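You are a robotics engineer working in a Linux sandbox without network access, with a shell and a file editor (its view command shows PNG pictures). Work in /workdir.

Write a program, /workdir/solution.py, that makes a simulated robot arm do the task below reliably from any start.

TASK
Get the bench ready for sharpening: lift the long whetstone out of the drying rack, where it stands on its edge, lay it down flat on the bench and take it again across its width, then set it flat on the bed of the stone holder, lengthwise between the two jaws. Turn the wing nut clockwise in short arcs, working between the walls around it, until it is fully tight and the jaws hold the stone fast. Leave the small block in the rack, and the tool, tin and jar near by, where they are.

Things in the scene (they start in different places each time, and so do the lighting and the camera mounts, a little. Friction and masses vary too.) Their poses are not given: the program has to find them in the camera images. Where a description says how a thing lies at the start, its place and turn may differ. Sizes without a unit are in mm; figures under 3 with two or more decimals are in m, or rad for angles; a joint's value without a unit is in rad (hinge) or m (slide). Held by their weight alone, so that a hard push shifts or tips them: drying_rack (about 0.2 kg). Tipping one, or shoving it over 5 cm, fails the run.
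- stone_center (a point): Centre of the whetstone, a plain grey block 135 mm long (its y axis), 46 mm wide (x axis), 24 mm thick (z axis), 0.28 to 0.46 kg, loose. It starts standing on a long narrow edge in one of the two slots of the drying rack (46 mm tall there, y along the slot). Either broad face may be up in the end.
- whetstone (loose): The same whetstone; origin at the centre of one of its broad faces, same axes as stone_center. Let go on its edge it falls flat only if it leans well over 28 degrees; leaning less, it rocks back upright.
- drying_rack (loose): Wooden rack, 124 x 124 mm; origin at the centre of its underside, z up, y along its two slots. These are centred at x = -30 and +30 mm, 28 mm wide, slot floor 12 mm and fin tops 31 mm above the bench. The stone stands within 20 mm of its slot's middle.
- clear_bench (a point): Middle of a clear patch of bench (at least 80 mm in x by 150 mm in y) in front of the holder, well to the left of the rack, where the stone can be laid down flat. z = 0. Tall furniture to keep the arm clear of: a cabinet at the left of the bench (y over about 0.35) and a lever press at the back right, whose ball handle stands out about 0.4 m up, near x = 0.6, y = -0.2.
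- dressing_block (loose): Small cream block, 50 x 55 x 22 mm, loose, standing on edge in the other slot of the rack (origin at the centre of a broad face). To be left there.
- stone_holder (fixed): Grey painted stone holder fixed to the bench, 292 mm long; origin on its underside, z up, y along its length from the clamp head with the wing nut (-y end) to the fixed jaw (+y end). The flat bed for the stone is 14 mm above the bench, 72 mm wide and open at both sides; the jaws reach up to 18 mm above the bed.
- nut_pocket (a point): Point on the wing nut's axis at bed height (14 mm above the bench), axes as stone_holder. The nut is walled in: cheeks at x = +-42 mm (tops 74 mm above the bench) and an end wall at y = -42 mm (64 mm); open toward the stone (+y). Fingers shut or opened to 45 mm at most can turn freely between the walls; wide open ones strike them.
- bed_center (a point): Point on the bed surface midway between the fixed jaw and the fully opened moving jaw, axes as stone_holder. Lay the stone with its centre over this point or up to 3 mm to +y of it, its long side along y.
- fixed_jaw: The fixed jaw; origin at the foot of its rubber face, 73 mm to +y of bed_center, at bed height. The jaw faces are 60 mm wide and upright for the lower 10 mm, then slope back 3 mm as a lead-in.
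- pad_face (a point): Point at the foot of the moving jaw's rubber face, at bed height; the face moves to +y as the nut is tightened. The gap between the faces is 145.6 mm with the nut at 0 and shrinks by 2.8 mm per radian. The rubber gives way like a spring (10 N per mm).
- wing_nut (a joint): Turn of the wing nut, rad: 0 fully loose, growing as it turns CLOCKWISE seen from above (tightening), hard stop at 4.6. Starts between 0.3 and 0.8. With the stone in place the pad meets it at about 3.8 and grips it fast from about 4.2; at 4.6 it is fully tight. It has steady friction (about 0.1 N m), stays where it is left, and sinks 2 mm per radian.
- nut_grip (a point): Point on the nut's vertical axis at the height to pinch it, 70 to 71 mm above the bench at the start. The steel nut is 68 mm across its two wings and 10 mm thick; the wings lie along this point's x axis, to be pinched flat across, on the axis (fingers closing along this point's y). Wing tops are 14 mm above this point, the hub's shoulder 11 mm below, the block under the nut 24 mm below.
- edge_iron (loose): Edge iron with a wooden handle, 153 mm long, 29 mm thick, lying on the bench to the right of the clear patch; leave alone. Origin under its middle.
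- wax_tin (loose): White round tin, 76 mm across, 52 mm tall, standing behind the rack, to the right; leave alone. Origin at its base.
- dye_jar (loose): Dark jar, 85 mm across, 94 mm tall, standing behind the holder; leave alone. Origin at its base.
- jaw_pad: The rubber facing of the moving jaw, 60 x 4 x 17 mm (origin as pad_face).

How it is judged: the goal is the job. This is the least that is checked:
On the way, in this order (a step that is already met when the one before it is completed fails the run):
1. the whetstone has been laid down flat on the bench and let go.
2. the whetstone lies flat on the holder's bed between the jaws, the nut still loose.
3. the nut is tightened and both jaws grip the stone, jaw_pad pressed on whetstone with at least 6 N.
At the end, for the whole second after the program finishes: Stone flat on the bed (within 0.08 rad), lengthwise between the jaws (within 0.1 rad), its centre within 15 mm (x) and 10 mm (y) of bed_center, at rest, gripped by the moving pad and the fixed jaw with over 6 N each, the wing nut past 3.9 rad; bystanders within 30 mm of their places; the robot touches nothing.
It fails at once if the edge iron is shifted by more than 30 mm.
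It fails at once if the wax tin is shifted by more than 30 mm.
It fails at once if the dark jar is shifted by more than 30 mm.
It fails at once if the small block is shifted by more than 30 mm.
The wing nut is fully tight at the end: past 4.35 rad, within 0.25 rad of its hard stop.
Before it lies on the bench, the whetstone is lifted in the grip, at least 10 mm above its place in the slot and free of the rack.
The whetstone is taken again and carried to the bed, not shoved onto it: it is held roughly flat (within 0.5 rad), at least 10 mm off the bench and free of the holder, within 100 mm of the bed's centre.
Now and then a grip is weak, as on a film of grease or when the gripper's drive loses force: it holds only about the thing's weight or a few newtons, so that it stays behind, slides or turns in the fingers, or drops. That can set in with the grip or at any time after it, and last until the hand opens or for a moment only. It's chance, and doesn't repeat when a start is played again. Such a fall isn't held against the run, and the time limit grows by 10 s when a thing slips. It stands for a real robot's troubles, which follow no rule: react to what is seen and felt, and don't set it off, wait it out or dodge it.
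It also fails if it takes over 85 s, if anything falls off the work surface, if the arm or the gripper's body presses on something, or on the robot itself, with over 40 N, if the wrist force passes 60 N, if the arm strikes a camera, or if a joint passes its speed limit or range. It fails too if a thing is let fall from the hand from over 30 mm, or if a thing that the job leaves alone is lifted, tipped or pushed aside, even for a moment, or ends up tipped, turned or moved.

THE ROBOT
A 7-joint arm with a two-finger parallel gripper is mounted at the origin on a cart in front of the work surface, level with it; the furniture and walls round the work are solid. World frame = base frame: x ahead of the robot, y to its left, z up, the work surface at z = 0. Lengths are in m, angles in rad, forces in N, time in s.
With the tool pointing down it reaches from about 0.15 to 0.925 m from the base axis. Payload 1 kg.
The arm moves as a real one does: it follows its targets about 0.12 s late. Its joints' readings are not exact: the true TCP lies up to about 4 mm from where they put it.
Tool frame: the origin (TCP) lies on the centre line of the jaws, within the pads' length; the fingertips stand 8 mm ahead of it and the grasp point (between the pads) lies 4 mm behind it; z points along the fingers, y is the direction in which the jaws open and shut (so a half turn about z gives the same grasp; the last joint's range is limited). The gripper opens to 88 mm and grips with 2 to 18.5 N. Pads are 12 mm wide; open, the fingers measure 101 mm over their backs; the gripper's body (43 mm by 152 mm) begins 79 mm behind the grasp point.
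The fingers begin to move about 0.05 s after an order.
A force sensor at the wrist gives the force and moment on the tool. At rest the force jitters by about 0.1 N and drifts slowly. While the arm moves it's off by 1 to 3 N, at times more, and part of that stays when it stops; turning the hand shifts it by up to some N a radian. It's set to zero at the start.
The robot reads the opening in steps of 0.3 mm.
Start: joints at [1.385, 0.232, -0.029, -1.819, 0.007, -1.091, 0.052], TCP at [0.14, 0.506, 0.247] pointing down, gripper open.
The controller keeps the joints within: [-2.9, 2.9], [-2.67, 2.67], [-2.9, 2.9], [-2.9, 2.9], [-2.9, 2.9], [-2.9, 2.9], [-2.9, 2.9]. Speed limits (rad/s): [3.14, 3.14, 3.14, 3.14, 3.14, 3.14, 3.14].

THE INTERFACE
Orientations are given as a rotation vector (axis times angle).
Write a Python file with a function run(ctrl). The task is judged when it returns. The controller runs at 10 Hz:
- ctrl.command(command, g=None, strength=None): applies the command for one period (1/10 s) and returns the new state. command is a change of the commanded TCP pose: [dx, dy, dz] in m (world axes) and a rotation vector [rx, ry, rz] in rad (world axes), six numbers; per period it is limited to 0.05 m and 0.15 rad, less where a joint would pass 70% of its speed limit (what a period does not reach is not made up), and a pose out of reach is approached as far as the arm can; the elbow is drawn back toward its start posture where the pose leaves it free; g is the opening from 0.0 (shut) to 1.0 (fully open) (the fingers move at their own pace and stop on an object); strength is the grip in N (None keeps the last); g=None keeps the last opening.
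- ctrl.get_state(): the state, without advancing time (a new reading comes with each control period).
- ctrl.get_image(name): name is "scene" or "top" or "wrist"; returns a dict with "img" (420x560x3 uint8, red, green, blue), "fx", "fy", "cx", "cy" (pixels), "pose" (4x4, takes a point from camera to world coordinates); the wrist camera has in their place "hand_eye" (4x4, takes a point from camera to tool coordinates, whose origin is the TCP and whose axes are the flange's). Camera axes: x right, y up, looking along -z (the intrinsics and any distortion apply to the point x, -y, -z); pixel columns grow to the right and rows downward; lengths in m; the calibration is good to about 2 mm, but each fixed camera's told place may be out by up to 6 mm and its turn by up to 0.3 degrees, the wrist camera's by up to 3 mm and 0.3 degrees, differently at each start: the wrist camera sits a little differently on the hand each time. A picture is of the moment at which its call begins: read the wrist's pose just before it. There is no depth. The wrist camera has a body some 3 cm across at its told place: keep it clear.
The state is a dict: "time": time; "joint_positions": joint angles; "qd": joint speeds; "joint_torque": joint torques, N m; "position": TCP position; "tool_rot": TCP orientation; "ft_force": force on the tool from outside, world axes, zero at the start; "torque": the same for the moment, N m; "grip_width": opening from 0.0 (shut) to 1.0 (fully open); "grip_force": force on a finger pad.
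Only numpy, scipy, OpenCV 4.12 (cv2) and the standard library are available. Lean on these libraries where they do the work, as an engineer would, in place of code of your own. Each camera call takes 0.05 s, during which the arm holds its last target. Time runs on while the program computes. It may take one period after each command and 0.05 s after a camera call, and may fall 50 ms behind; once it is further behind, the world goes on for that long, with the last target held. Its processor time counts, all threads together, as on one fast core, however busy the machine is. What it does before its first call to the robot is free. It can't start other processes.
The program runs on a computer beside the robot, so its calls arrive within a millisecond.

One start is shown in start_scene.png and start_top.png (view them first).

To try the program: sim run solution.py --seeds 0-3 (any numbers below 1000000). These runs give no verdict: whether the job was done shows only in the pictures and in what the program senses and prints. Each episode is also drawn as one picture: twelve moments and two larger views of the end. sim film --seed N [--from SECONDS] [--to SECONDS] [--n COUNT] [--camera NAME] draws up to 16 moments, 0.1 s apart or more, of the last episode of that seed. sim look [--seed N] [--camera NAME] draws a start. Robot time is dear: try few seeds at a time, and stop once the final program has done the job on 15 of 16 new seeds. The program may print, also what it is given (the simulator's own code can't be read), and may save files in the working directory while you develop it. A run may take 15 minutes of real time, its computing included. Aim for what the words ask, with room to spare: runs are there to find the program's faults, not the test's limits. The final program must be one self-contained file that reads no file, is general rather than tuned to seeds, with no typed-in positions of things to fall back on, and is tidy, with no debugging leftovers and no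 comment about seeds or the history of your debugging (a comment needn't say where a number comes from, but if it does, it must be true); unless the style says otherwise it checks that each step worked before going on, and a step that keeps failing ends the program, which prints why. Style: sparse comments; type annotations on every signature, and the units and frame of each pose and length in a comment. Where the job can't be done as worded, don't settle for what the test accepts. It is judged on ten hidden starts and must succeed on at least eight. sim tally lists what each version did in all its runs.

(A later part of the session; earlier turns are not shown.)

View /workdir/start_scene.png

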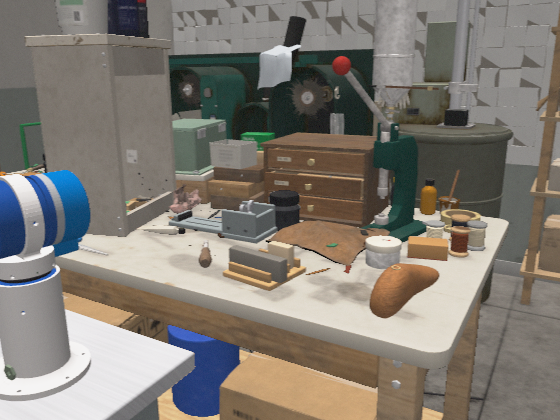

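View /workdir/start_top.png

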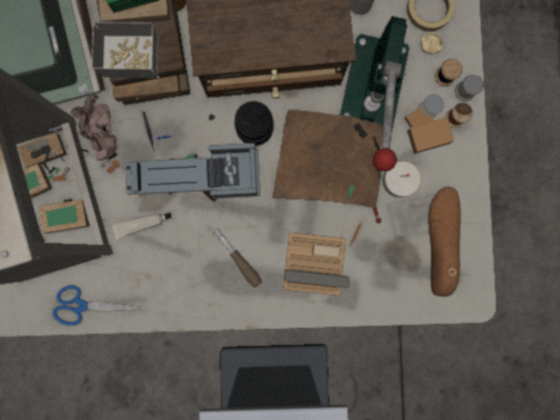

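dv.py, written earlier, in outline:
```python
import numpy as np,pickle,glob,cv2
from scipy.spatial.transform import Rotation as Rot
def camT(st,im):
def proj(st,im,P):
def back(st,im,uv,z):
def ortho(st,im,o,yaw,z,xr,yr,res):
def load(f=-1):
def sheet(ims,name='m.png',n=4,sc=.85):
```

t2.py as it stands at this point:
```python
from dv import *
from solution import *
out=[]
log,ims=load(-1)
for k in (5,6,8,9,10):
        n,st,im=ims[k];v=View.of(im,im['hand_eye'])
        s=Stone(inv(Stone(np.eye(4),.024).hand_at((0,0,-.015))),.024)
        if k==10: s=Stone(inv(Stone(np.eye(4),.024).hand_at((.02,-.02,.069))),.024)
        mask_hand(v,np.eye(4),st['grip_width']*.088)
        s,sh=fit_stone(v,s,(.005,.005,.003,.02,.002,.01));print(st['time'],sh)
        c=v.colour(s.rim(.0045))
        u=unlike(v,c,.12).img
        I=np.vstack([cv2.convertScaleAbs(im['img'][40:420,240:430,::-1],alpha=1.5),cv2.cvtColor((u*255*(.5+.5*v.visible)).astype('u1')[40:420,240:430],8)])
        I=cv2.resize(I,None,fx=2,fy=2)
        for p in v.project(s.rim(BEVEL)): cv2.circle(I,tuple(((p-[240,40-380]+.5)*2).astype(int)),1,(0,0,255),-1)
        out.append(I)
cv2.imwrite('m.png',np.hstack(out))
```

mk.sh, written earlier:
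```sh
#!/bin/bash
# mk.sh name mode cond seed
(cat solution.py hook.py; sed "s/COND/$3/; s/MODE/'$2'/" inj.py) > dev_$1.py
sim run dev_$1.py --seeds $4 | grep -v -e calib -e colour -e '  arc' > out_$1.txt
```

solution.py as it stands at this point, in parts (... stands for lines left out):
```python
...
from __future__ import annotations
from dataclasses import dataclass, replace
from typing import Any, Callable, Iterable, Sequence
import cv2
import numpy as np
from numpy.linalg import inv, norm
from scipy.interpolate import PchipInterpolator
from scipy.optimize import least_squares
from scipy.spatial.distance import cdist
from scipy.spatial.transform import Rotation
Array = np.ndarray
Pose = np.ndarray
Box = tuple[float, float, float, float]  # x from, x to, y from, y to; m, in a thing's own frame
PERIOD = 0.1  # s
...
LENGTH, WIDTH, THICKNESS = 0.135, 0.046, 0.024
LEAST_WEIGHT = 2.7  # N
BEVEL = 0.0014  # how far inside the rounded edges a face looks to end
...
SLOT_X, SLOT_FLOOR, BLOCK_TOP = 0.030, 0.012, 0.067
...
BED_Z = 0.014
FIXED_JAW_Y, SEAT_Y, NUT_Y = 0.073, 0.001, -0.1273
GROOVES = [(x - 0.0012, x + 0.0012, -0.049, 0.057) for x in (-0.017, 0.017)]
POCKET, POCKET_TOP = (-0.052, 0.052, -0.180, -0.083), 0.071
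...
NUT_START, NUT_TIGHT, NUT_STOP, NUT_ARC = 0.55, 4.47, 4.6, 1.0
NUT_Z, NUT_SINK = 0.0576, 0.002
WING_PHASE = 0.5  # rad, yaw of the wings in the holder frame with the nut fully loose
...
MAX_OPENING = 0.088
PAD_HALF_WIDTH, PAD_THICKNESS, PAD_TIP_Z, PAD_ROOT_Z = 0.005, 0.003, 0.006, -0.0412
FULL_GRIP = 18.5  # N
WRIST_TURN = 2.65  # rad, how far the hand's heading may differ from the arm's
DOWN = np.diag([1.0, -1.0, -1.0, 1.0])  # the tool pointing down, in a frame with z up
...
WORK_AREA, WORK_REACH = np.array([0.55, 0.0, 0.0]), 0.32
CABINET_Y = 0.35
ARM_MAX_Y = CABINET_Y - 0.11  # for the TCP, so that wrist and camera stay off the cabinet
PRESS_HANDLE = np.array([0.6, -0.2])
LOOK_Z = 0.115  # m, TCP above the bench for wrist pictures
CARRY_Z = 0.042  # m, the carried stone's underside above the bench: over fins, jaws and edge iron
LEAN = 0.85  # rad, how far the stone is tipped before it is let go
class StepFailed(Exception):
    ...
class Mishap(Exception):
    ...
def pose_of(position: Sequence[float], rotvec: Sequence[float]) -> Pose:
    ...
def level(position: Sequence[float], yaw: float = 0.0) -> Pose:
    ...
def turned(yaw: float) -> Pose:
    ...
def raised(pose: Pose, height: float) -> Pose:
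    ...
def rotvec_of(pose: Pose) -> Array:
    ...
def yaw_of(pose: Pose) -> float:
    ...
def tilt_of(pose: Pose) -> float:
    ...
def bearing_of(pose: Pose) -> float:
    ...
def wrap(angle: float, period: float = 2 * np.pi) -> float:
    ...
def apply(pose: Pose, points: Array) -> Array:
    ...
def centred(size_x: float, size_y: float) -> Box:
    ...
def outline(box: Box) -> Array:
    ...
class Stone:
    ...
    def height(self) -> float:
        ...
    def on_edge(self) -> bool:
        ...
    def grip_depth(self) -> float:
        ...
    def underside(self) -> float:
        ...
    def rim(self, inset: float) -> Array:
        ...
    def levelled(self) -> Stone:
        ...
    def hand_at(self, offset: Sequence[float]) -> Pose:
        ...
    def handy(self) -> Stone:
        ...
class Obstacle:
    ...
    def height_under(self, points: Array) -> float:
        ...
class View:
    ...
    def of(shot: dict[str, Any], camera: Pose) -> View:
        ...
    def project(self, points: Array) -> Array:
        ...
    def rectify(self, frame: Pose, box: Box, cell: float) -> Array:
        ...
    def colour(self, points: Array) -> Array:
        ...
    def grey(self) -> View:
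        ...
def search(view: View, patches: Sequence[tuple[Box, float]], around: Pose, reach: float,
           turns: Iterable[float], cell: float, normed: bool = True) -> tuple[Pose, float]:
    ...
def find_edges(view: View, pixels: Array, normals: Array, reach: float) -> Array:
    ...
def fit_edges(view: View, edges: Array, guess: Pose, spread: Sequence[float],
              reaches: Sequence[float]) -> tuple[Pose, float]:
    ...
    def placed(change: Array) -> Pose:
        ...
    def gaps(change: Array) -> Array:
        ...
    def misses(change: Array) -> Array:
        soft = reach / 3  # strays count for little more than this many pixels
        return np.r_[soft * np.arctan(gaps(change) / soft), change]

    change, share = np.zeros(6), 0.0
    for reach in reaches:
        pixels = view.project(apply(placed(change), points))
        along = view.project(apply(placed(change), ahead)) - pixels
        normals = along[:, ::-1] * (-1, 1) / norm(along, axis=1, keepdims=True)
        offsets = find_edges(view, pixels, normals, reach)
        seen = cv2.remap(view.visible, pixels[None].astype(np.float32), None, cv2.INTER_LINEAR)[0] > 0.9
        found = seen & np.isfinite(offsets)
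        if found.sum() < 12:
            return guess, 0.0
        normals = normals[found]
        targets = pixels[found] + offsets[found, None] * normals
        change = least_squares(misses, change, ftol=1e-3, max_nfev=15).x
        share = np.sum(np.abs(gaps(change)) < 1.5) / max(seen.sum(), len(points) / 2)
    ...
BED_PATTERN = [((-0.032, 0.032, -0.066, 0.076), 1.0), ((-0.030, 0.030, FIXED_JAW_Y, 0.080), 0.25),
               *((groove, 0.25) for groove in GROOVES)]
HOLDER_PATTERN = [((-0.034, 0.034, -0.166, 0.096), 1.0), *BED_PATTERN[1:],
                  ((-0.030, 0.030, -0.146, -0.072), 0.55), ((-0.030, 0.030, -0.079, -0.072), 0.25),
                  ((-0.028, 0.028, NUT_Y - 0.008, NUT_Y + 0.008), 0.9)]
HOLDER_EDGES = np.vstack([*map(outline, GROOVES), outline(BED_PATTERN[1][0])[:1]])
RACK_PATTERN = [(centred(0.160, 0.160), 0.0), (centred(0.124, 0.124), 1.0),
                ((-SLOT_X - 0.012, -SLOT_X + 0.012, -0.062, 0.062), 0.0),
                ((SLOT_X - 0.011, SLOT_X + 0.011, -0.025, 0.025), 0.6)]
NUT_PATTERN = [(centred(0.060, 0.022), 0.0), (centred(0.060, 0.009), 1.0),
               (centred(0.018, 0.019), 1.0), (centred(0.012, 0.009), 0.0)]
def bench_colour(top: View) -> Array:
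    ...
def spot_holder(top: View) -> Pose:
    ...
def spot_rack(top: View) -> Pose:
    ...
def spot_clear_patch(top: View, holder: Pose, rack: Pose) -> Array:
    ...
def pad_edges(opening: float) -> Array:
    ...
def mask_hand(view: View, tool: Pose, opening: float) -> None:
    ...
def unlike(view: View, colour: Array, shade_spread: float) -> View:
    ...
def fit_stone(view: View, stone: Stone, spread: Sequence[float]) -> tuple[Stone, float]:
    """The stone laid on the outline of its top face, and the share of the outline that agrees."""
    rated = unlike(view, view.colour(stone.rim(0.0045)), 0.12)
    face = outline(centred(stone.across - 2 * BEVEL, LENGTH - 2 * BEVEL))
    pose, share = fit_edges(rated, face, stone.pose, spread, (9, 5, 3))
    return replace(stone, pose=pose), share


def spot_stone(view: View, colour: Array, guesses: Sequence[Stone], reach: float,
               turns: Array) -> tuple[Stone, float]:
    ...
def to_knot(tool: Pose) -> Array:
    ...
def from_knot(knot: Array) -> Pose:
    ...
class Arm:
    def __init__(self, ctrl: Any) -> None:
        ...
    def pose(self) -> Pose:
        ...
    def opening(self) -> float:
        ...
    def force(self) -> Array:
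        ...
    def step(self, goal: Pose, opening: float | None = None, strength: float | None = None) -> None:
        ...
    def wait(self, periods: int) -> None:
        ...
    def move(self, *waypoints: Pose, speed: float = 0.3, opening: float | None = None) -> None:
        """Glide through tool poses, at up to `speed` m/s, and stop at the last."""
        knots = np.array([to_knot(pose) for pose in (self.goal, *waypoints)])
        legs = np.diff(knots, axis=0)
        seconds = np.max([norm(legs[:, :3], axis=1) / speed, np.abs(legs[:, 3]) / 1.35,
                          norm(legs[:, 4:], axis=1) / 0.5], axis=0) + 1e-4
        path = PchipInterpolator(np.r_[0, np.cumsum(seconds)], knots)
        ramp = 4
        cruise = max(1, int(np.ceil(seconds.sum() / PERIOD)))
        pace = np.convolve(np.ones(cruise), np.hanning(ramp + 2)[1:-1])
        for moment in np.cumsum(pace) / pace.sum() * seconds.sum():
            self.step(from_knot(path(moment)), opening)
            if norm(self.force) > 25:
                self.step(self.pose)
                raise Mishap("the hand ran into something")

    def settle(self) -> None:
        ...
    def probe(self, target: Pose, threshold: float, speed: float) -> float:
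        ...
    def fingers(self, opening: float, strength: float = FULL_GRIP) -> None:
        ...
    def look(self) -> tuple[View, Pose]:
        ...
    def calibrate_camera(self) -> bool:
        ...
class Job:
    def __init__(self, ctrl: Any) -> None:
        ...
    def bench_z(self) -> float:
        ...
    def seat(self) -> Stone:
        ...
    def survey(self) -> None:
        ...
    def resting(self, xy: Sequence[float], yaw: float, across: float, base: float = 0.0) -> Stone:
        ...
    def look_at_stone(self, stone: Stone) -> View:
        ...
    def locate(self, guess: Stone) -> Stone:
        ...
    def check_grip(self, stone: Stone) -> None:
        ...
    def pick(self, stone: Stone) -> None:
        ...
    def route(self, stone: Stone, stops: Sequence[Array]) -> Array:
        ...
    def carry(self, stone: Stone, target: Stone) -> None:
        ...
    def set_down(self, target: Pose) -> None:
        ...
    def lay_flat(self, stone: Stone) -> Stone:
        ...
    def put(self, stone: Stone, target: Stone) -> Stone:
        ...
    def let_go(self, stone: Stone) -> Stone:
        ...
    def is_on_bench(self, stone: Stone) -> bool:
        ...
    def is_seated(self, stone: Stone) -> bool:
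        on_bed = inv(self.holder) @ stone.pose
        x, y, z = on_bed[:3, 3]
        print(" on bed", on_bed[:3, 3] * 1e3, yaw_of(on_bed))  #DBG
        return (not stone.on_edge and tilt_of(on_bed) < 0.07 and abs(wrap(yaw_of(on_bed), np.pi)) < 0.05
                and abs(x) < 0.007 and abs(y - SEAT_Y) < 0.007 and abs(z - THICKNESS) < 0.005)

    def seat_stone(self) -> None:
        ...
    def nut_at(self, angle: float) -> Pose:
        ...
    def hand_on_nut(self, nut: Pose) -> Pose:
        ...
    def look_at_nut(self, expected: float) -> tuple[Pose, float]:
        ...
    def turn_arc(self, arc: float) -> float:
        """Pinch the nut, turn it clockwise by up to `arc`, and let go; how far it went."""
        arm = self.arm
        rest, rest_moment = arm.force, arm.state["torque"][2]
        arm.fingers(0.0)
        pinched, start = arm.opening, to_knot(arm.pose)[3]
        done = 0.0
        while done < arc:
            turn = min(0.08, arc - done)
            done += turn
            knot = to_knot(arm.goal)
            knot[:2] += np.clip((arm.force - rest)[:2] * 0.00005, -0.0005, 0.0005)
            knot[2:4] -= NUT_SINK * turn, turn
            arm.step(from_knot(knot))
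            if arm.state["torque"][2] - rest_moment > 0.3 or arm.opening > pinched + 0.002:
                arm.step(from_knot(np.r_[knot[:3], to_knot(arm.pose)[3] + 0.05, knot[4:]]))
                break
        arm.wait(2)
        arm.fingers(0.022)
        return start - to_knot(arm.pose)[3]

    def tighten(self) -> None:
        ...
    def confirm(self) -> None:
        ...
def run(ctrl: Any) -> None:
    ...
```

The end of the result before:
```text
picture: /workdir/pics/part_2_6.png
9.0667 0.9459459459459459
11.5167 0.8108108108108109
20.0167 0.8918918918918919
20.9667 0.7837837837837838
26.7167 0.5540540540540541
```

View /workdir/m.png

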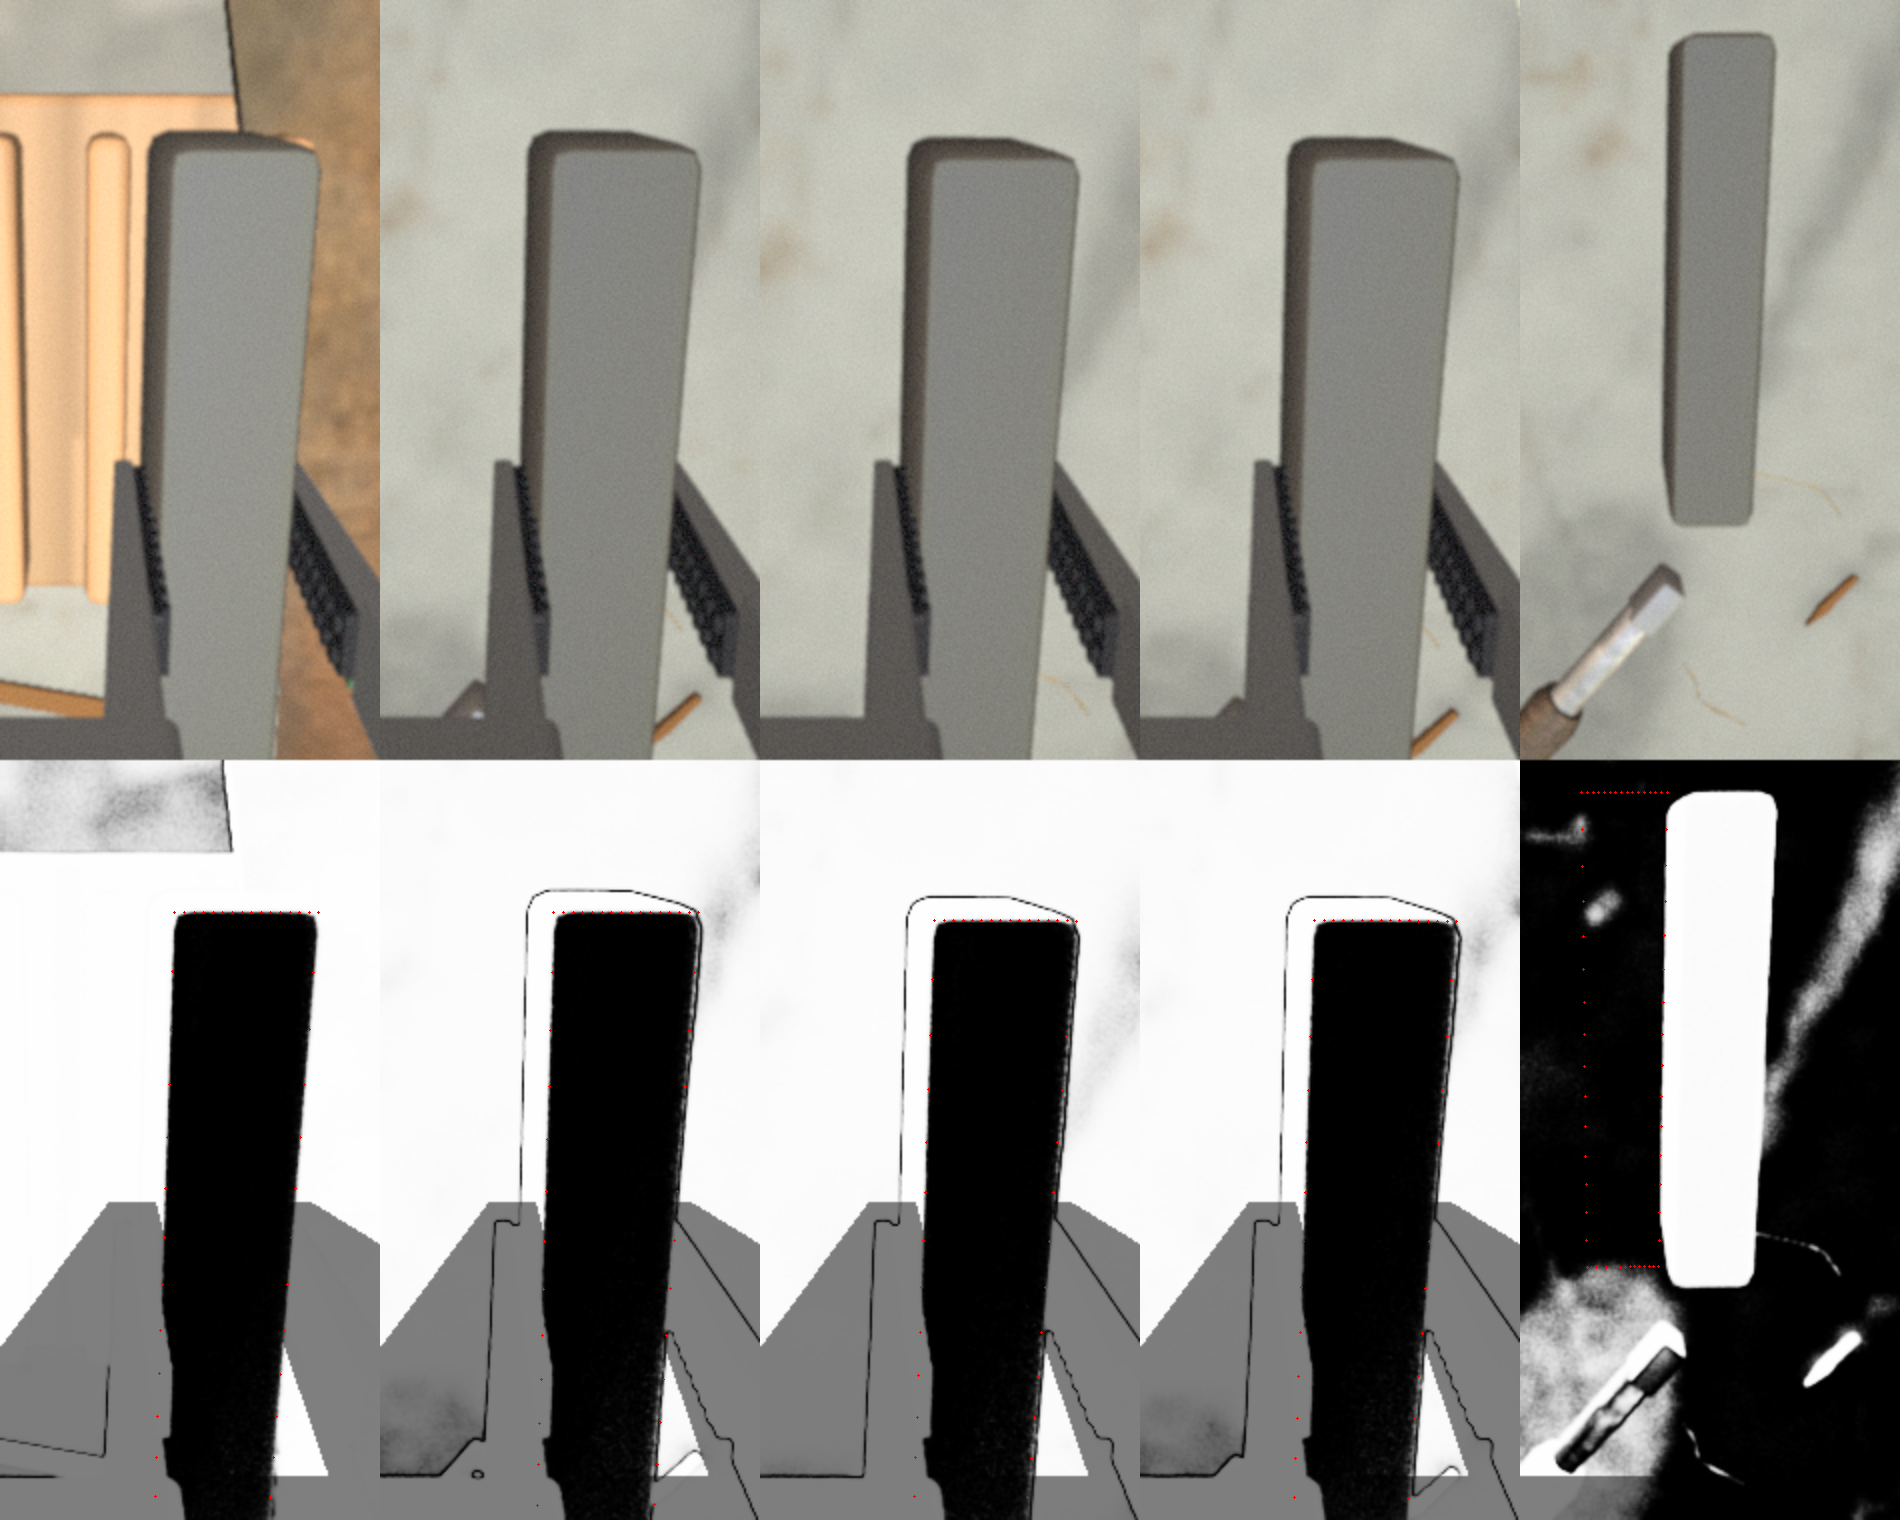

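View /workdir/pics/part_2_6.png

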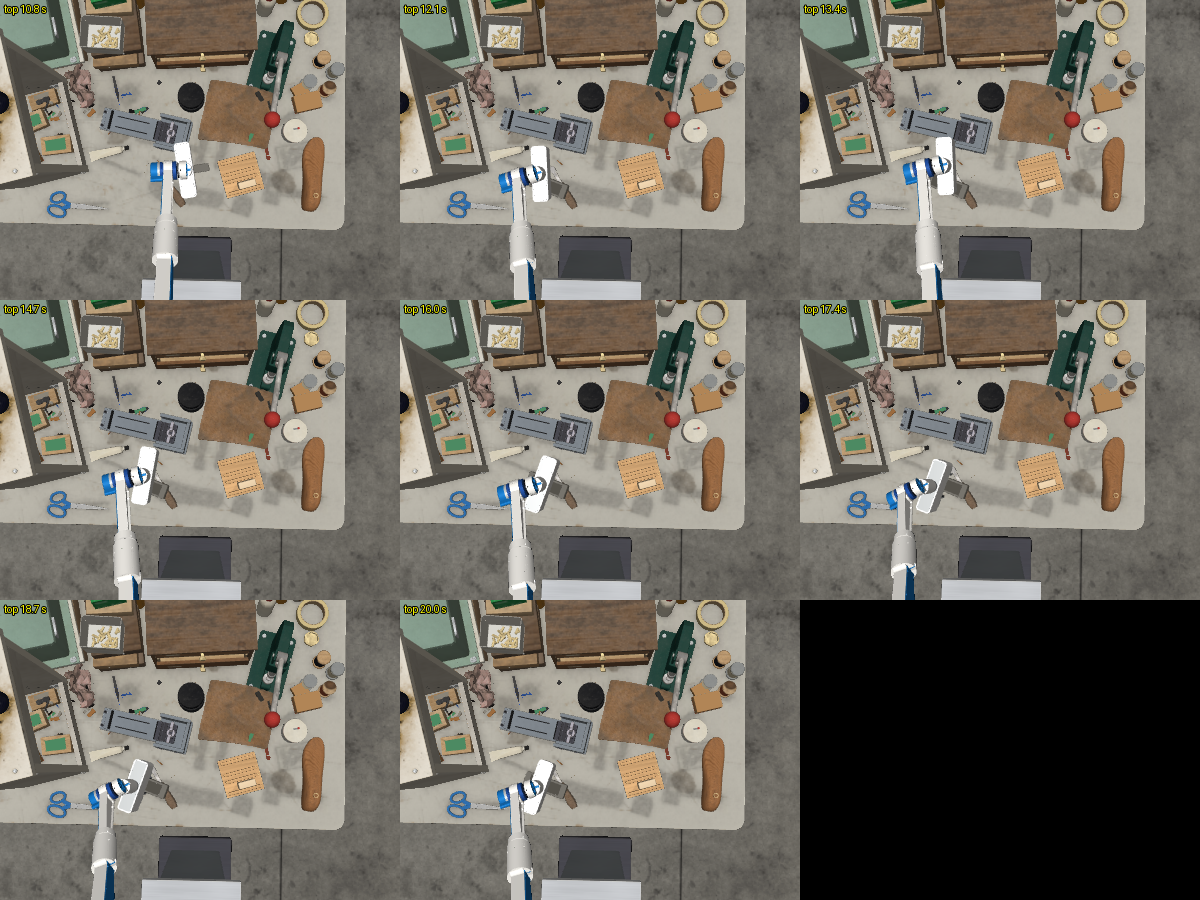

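```bash
cd /workdir; python3 - <<'E'
s=open('solution.py').read()
def rep(a,b):
    global s
    assert s.count(a)==1,(s.count(a),a)
    s=s.replace(a,b)
rep("np.abs(gaps(change)) < 1.5)","np.abs(gaps(change)) < 0.75 * reach)")
rep('''    pose, share = fit_edges(rated, face, stone.pose, spread, (9, 5, 3))''','''    pixels_per_mm = norm(np.diff(view.project(apply(stone.pose, np.diag([0.001, 0, 0])[:2])), axis=0))
    pose, share = fit_edges(rated, face, stone.pose, spread, pixels_per_mm * np.array([4.0, 2.2, 1.3]))''')
rep('''        ramp = 4
''','''        ramp, force_limit = 4, max(25.0, norm(self.force) + 5)
''')
rep("if norm(self.force) > 25:","if norm(self.force) > force_limit:")
rep("abs(y - SEAT_Y) < 0.007 and abs(z - THICKNESS) < 0.005","abs(y - SEAT_Y) < 0.008 and abs(z - THICKNESS) < 0.0035")
open('solution.py','w').write(s)
E
cat > t2.py <<'E'
from dv import *
from solution import *
import io,contextlib
rng=np.random.default_rng(0)
B=np.array([.6285,-.188,.415])
def clear(T):
    w=T[:3,3]-T[:3,2]*.2787;az=np.arctan2(w[1],w[0]);l=np.array([-np.sin(az),np.cos(az),0]);r=np.array([np.cos(az),np.sin(az),0])
    t=np.linspace(0,1,12)[:,None]
    P=np.vstack([w+l*(0.005+.06*t),w+.035*l+t*.15*(-r*.54+[0,0,.84])])
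    return norm(P-B,axis=1).min()-.028-.019
class C:
    def __init__(s): s.T=level((.65,.15,.115),np.pi/2)@DOWN;s.m=[]
    def get_state(s): return dict(position=s.T[:3,3],tool_rot=rotvec_of(s.T),ft_force=np.zeros(3),grip_width=1,time=0)
    def command(s,c,g,f):
        s.T=s.T.copy();s.T[:3,:3]=Rot.from_rotvec(c[3:]).as_matrix()@s.T[:3,:3];s.T[:3,3]+=c[:3];s.m.append((clear(s.T),*s.T[:3,3]));return s.get_state()
res=[]
for k in range(300):
    j=Job.__new__(Job);c=C();j.arm=Arm(c);j.arm.look=lambda:(0,0)
    j.holder=level((rng.uniform(.57,.68),rng.uniform(.07,.23),.014),rng.uniform(-.4,.06))
    j.rack=level((rng.uniform(.50,.555),rng.uniform(-.25,-.1),0),rng.uniform(-.64,.64)+np.pi)
    if norm((j.holder@level((0,-.13,0)))[:2,3]-j.rack[:2,3])<.14: continue
    sl=j.rack@level((-.03,rng.uniform(-.02,.02),0));st=j.resting(sl[:2,3],yaw_of(sl),.024,.012).handy()
    with contextlib.redirect_stdout(io.StringIO()):
        j.look_at_stone(st);j.arm.move(st.hand_at((0,0,.022)));j.arm.move(st.hand_at((0,0,0)));j.grip=inv(st.hand_at((0,0,-.015)))@st.pose
        j.carry(st,j.resting((.48,.22),0,.024))
    res.append((*min(c.m),*st.pose[:2,3]))
res=np.array(sorted(res));print(len(res));print(res[:14])
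for f in range(3):
    l,_=load(f);t=np.array([s['torque'][2] for s in l if s['grip_force']>10 and s['grip_width']<.15]);print(np.percentile(t,[10,50,90,100]))
E
python3 t2.py
```

```text
271
[[ 0.0014  0.5717 -0.2336  0.1032  0.5814 -0.2578]
 [ 0.0016  0.5772 -0.2205  0.104   0.5877 -0.2452]
 [ 0.0073  0.5787 -0.2115  0.0964  0.5812 -0.2224]
 [ 0.0086  0.5854 -0.2233  0.08    0.5854 -0.2233]
 [ 0.0092  0.5846 -0.2241  0.08    0.5846 -0.2241]
 [ 0.0095  0.5849 -0.2405  0.08    0.5849 -0.2405]
 [ 0.0096  0.5821 -0.1713  0.1096  0.5821 -0.1713]
 [ 0.0097  0.5839 -0.2315  0.08    0.5839 -0.2315]
 [ 0.0102  0.5677 -0.2382  0.0927  0.5716 -0.2485]
 [ 0.0103  0.573  -0.2541  0.0874  0.5832 -0.2485]
 [ 0.0111  0.5665 -0.2438  0.0912  0.5812 -0.2395]
 [ 0.0119  0.5697 -0.2519  0.0874  0.5791 -0.2465]
 [ 0.0121  0.5577 -0.2456  0.0975  0.5805 -0.2338]
 [ 0.0126  0.5813 -0.218   0.08    0.5813 -0.218 ]]
[0.1295 0.1544 0.2273 0.4849]
[0.0833 0.1063 0.1634 0.4025]
[0.0911 0.1131 0.1707 0.4531]
```

```bash
cd /workdir; sed -i 's/rest_moment > 0.3 or/rest_moment > 0.33 or/' solution.py; rm d/r_*
./mk.sh a drop "20<w<28 and p[1]>s.p0[1]+0.012" 9; ./mk.sh b drop "40<w<50 and p[0]>0.555" 10; ./mk.sh c weak "w<12" 11;  ./mk.sh d weak "20<w<28 and p[2]>0.05" 12; cat out_[abcd].txt
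```

```text
seed 9: ran (75.68 s, 0.53 s of it while the program computed)
  peaks (forces smoothed over 0.04 s; joint_speed as a share of its limit): {'wrist_N': 18.39, 'joint_speed': 0.48}
  printed:
    d/r_1799217755175.pkl
    top [0.5644 0.0697 0.014 ] -0.01999999999999924 [ 0.4274 -0.1705  0.    ] -2.8615926535897938 [0.4325 0.1845]
    holder [0.5602 0.0711 0.0136] -0.03141108987770591 0.9295487999916077 1.0
       stone cand 0.024 0.76 0.96 [ 0.4502 -0.1526  0.0582] [ 0.    -0.     0.238]
    STONE 5.3 0.024 [ 0.4502 -0.1526  0.0582] 0.012645787403021115 0.23803831755340837
     weight 3.483307627771224 18.493335843086243
     grip 8.9 [-0.5446 -0.427   0.556 ] [-0.0008 -0.0001  0.001 ] 0.97
     route 13 0.041551746645377606
    INJECT 9.675 [ 0.4518 -0.1401  0.0727]
    9.9 s: the stone has left the fingers; trying again
       stone cand 0.024 0.43 0.61 [ 0.4389 -0.0806  0.0499] [0.     0.     0.0038]
       tilted     0.024 0.43 0.65 [ 0.4383 -0.0811  0.0614] [ 0.1637 -0.0079  0.0113]
       stone cand 0.046 0.67 0.78 [ 0.4276 -0.0805  0.0497] [0.     0.     3.1138]
       tilted     0.046 0.67 0.93 [ 0.4278 -0.079   0.0511] [0.0242 0.2607 3.1241]
       stone cand 0.024 0.43 0.66 [ 0.3348 -0.1219  0.0489] [-0.      0.      3.1378]
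       tilted     0.024 0.43 0.64 [ 0.3338 -0.1226  0.0453] [ 0.2058 -0.0493 -3.121 ]
       stone cand 0.046 0.72 0.8 [ 0.4275 -0.0804  0.0514] [-0.      0.     -0.0015]
       tilted     0.046 0.72 1.0 [ 0.4277 -0.0768  0.0441] [-0.2624 -0.0107 -0.0023]
    STONE 14.3 0.046 [ 0.4277 -0.0768  0.0441] 0.020522372347209564 -0.0008398674243428778
     weight 3.2449446615418784 18.49917858839035
     grip 18.1 [-0.4838  0.8115 -3.2845] [-0.0245  0.0001  0.0011] 1.0
     route 13 0.0765517466453776
     grip 21.4 [-0.5078  0.0427 -2.6953] [-0.0343  0.0001  0.0018] 1.0
       stone cand 0.046 0.77 0.97 [0.4337 0.1839 0.0246] [ 0.    -0.     0.003]
    STONE 24.8 0.046 [0.4337 0.1839 0.0246] 0.0009988929755224557 0.002982555045473706
     on bed [-129.9467  108.7239   10.    ] 0.03439364492317961
     weight 2.077367130215561 18.49997878074646
     grip 28.4 [-0.8255 -0.2603 -9.7212] [ 0.0196  0.0003 -0.0018] 0.78
    28.4 s: the stone has slipped in the fingers; trying again
       stone cand 0.046 0.79 0.95 [0.4362 0.1834 0.0246] [ 0.     -0.     -0.0001]
    STONE 31.1 0.046 [0.4362 0.1834 0.0246] 0.0010052771253869532 -5.4785527070196303e-05
     on bed [-127.465   108.3161   10.    ] 0.03135630435063571
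     weight 3.278285637532501 18.49777489900589
     grip 34.7 [-0.6108 -0.5492  0.9022] [-0.0061 -0.      0.0015] 0.95
     route 13 0.0415517466453776
     grip 36.6 [-0.6033 -0.0141  0.4596] [ 0.0018 -0.      0.0012] 0.95
     touch 0.00013509156976129234
       stone cand 0.046 0.75 0.83 [0.561  0.0725 0.0371] [ 0.     -0.     -0.0277]
       tilted     0.046 0.75 0.83 [0.5612 0.0725 0.042 ] [-0.0621 -0.0003 -0.0228]
    STONE 40.4 0.046 [0.5612 0.0725 0.042 ] 0.0184966792364835 -0.0228081724424765
     on bed [ 0.9637  1.4076 28.4967] 0.008602917435229408
     weight 3.1281038169377613 18.495025634765625
     grip 43.8 [-0.4685 -0.6628 -3.6065] [ 0.0109  0.0001 -0.0018] 1.0
     route 13 0.0415517466453776
     grip 45.4 [-0.4492  0.0184 -3.7623] [ 0.0126  0.0001 -0.0014] 1.0
     touch 0.004455840850044112
       stone cand 0.046 0.75 0.88 [0.5601 0.0728 0.0369] [ 0.     -0.     -0.0346]
    STONE 49.2 0.046 [0.5601 0.0728 0.0369] 0.013385115220931915 -0.03456835106398845
     on bed [-0.1412  1.6643 23.3851] -0.0031572611862825404
    NUT 50.6 0.3519999999999986 0.8042787313461304 [   0.9872 -127.1407   63.5   ]
    NUT 61.5 3.1715941515117336 0.6745180487632751 [  -0.0934 -126.6745   58.1568]
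    NUT 72.5 4.605999999999998 0.6517893671989441 [   1.3852 -127.5851   55.4   ]
       stone cand 0.046 0.76 1.0 [0.5598 0.0758 0.0374] [0.     0.     3.1105]
     on bed [-0.4955  4.6725 23.8684] 0.00026874788460793373
    done: the stone is clamped in the holder
seed 9 drawn, picture: /workdir/pics/film_14_9.png
1 run
seed 10: ran (23.62 s, 0.62 s of it while the program computed)
  peaks (forces smoothed over 0.04 s; joint_speed as a share of its limit): {'wrist_N': 3.45, 'joint_speed': 0.36}
  printed:
    d/r_1799217870937.pkl
    top [0.6306 0.1049 0.014 ] -0.29999999999999943 [ 0.4133 -0.2147  0.    ] 0.2184073464101992 [0.455  0.2228]
    holder [0.6307 0.105  0.0135] -0.32016266124578086 0.9485428929328918 1.0
       stone cand 0.024 0.84 1.0 [ 0.3873 -0.2172  0.0571] [-0.    0.    0.21]
    STONE 5.8 0.024 [ 0.3873 -0.2172  0.0571] 0.011623374384673535 0.2100251947472247
     weight 3.1974047357890942 18.49584013223648
     grip 9.5 [-0.5101 -0.313   0.3416] [ 0.0047 -0.      0.0006] 0.97
     route 25 0.04148172322232722
     grip 12.6 [-0.737   0.1292  2.4382] [ 0.0189 -0.0001  0.0004] 0.97
     touch -0.0007803690157940002
       stone cand 0.046 0.29 0.75 [0.4595 0.2223 0.0226] [-0.      0.     -0.0018]
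       tilted     0.046 0.29 0.91 [0.4594 0.2225 0.021 ] [-0.0326  0.0149 -0.005 ]
       stone cand 0.046 0.36 0.82 [0.4594 0.2223 0.0227] [-0.      0.     -0.0034]
       tilted     0.046 0.36 0.88 [0.4594 0.2225 0.0214] [-0.026   0.0175 -0.005 ]
       stone cand 0.024 0.34 0.0 [0.49   0.3259 0.0555] [0.    0.    1.585]
       tilted     0.024 0.34 0.0 [0.49   0.3259 0.0555] [0.    0.    1.585]
       stone cand 0.046 0.26 0.99 [0.4591 0.2224 0.0231] [-0.      0.     -0.0054]
       stone cand 0.046 0.36 0.98 [0.4591 0.2224 0.0231] [-0.      0.     -0.0075]
       stone cand 0.024 0.35 0.0 [0.4914 0.3265 0.0555] [0.   0.   1.57]
       tilted     0.024 0.35 0.0 [0.4914 0.3265 0.0555] [0.   0.   1.57]
       stone cand 0.046 0.28 0.9 [0.4593 0.2222 0.0226] [-0.      0.     -0.0053]
       stone cand 0.046 0.36 0.94 [0.4592 0.2222 0.0228] [-0.      0.     -0.0061]
       stone cand 0.024 0.34 0.0 [0.4901 0.3253 0.0555] [0.    0.    1.555]
       tilted     0.024 0.34 0.0 [0.4901 0.3253 0.0555] [0.    0.    1.555]
    gave up: the stone cannot be found
seed 10 drawn, picture: /workdir/pics/film_15_10.png
1 run
seed 11: ran (61.57 s, 0.27 s of it while the program computed)
  peaks (forces smoothed over 0.04 s; joint_speed as a share of its limit): {'wrist_N': 6.98, 'joint_speed': 0.48}
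  printed:
    d/r_1799217909245.pkl
    top [0.5891 0.0791 0.014 ] -0.3799999999999995 [ 0.4348 -0.2274  0.    ] -0.27159265358979967 [0.4475 0.2176]
    holder [0.5989 0.0828 0.0136] -0.37602744591076376 0.92759108543396 1.0
       stone cand 0.024 0.81 1.0 [ 0.4162 -0.2173  0.0593] [-0.      0.     -0.2632]
    STONE 5.7 0.024 [ 0.4162 -0.2173  0.0593] 0.013697684384664758 -0.26315021594482846
     weight 3.6364839739214156 18.492060899734497
     grip 9.3 [-0.0958 -0.8551 -2.8874] [ 0.0189  0.0001 -0.0017] 0.97
     route 13 0.041570370818141196
     grip 12.2 [-0.1191 -0.1223 -0.5422] [0.0049 0.     0.0002] 0.86
     touch 0.00036906835342247896
       stone cand 0.046 0.54 0.97 [0.4547 0.2179 0.0257] [-0.     0.    -0.001]
    STONE 19.9 0.046 [0.4547 0.2179 0.0257] 0.002138883728497418 -0.000976824946330412
     on bed [-183.707    72.7153   10.    ] 0.3750506209644334
     weight 3.58477493162043 18.495849072933197
     grip 23.9 [ 0.0672 -0.9281 -0.6534] [0.0031 0.     0.0001] 0.96
     route 13 0.0415703708181412
     grip 25.9 [-0.1013  0.3507 -0.2708] [0.0048 0.     0.0002] 0.95
     touch 0.00014264708222098445
       stone cand 0.046 0.72 0.97 [0.6007 0.0842 0.0382] [ 0.     -0.     -0.3764]
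    STONE 29.7 0.046 [0.6007 0.0842 0.0382] 0.014588751259755795 -0.3763618005829348
     on bed [ 1.1052  2.0305 24.5888] -0.0003343546721710386
    NUT 31.4 0.36399999999999844 0.7529081106185913 [   2.4061 -125.8891   63.5   ]
    INJECT 34.9667 [ 0.5548 -0.0348  0.0724]
    NUT 38.4 0.38774713396270966 0.6450387239456177 [   2.7672 -124.6459   63.5165]
    NUT 47.6 2.8008334044990497 0.6050894260406494 [   0.8295 -124.8378   58.9223]
    NUT 59.1 4.5859999999999985 0.6412715911865234 [   0.577  -123.7884   55.4   ]
       stone cand 0.046 0.65 1.0 [0.6012 0.0886 0.0362] [-0.     -0.      2.7653]
     on bed [ 0.0059  6.2628 22.5807] -0.00028265903449106326
    done: the stone is clamped in the holder
seed 11 drawn, picture: /workdir/pics/film_16_11.png
1 run
seed 12: ran (66.25 s, 0.25 s of it while the program computed)
  peaks (forces smoothed over 0.04 s; joint_speed as a share of its limit): {'wrist_N': 7.71, 'joint_speed': 0.47}
  printed:
    d/r_1799217992065.pkl
    top [0.6396 0.2151 0.014 ] -0.29999999999999943 [ 0.4468 -0.2213  0.    ] -0.6215926535897989 [0.455  0.2237]
    holder [0.64   0.2126 0.0138] -0.30845887659445576 0.943744957447052 1.0
       stone cand 0.024 0.86 0.99 [ 0.4291 -0.2048  0.0572] [ 0.     -0.     -0.5982]
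    STONE 6.0 0.024 [ 0.4291 -0.2048  0.0572] 0.011408145369214586 -0.598222399863009
    INJECT 9.3 [ 0.4274 -0.2043  0.0507]
     weight 3.7572286961345402 1.999979317188263
    9.5 s: the grip is too weak to lift the stone; trying again
       stone cand 0.024 0.82 1.0 [ 0.4292 -0.2047  0.0571] [ 0.     -0.     -0.5981]
    STONE 13.4 0.024 [ 0.4292 -0.2047  0.0571] 0.011319515376138936 -0.5981213146814313
     weight 4.105159535338332 18.499158918857574
     grip 16.9 [-0.4111 -0.1247  1.5057] [-0.0016 -0.0001  0.0011] 0.97
     route 13 0.04176030044315988
     grip 19.8 [-0.5725  0.0471  2.7927] [ 0.0063 -0.0001  0.0013] 0.95
     touch -0.0010007068881856427
       stone cand 0.046 0.49 1.0 [0.4581 0.2236 0.0237] [ 0.     -0.      0.0018]
    STONE 27.6 0.046 [0.4581 0.2236 0.0237] -4.831878905777083e-05 0.0017987523428119071
     on bed [-176.6604  -44.7363   10.    ] 0.31025762893726766
     weight 3.8047538994666676 18.49552720785141
     grip 31.2 [-0.2876 -0.2886 -0.1589] [ 0.0096 -0.     -0.0017] 1.0
     route 25 0.04176030044315987
     grip 34.1 [-0.2829 -0.0005 -0.2   ] [ 0.013  -0.     -0.0016] 1.0
     touch 0.00024217362258736018
       stone cand 0.046 0.73 0.99 [0.64   0.2135 0.0367] [ 0.     -0.     -0.3122]
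    STONE 37.8 0.046 [0.64   0.2135 0.0367] 0.01298185424586522 -0.31219033193704554
     on bed [-0.3262  0.9383 22.9819] -0.003731455342589698
    NUT 39.2 0.4079999999999986 0.8180927634239197 [   1.9137 -126.1434   63.5   ]
    NUT 50.4 2.6687273204214685 0.6788264513015747 [   1.0521 -126.778    59.2105]
    NUT 63.0 4.605999999999998 0.6028481721878052 [   1.9924 -126.7064   55.4   ]
       stone cand 0.046 0.7 1.0 [0.641  0.2176 0.0373] [0.     0.     2.8339]
     on bed [-0.6469  5.1348 23.5497] 0.0007256026246321259
    done: the stone is clamped in the holder
seed 12 drawn, picture: /workdir/pics/film_17_12.png
1 run
```

```bash
cd /workdir; cat > t2.py <<'E'
from dv import *
from solution import *
l,a=load(1);l,b=load(0);l,c=load(3)
L=[a[3],a[4],a[7],[i for i in b if abs(i[1]['time']-40.4)<.1][0],b[6],b[7],c[4],[i for i in c if abs(i[1]['time']-27.6)<.1][0],c[-1]]
sheet(L,n=3,sc=1.15)
print(a[4][2]['img'][150:200,275:290].mean((0,1)),a[7][2]['img'][65:80,280:310].mean((0,1)),a[7][2]['img'][150:200,280:310].mean((0,1)),a[7][2]['img'][150:200,180:220].mean((0,1)))
E
python3 t2.py
```

View /workdir/m.png

```text
[97.6   91.252 81.9  ] [83.9711 78.4156 70.38  ] [64.5947 59.9187 52.8507] [128.9045 119.672  106.326 ]
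```

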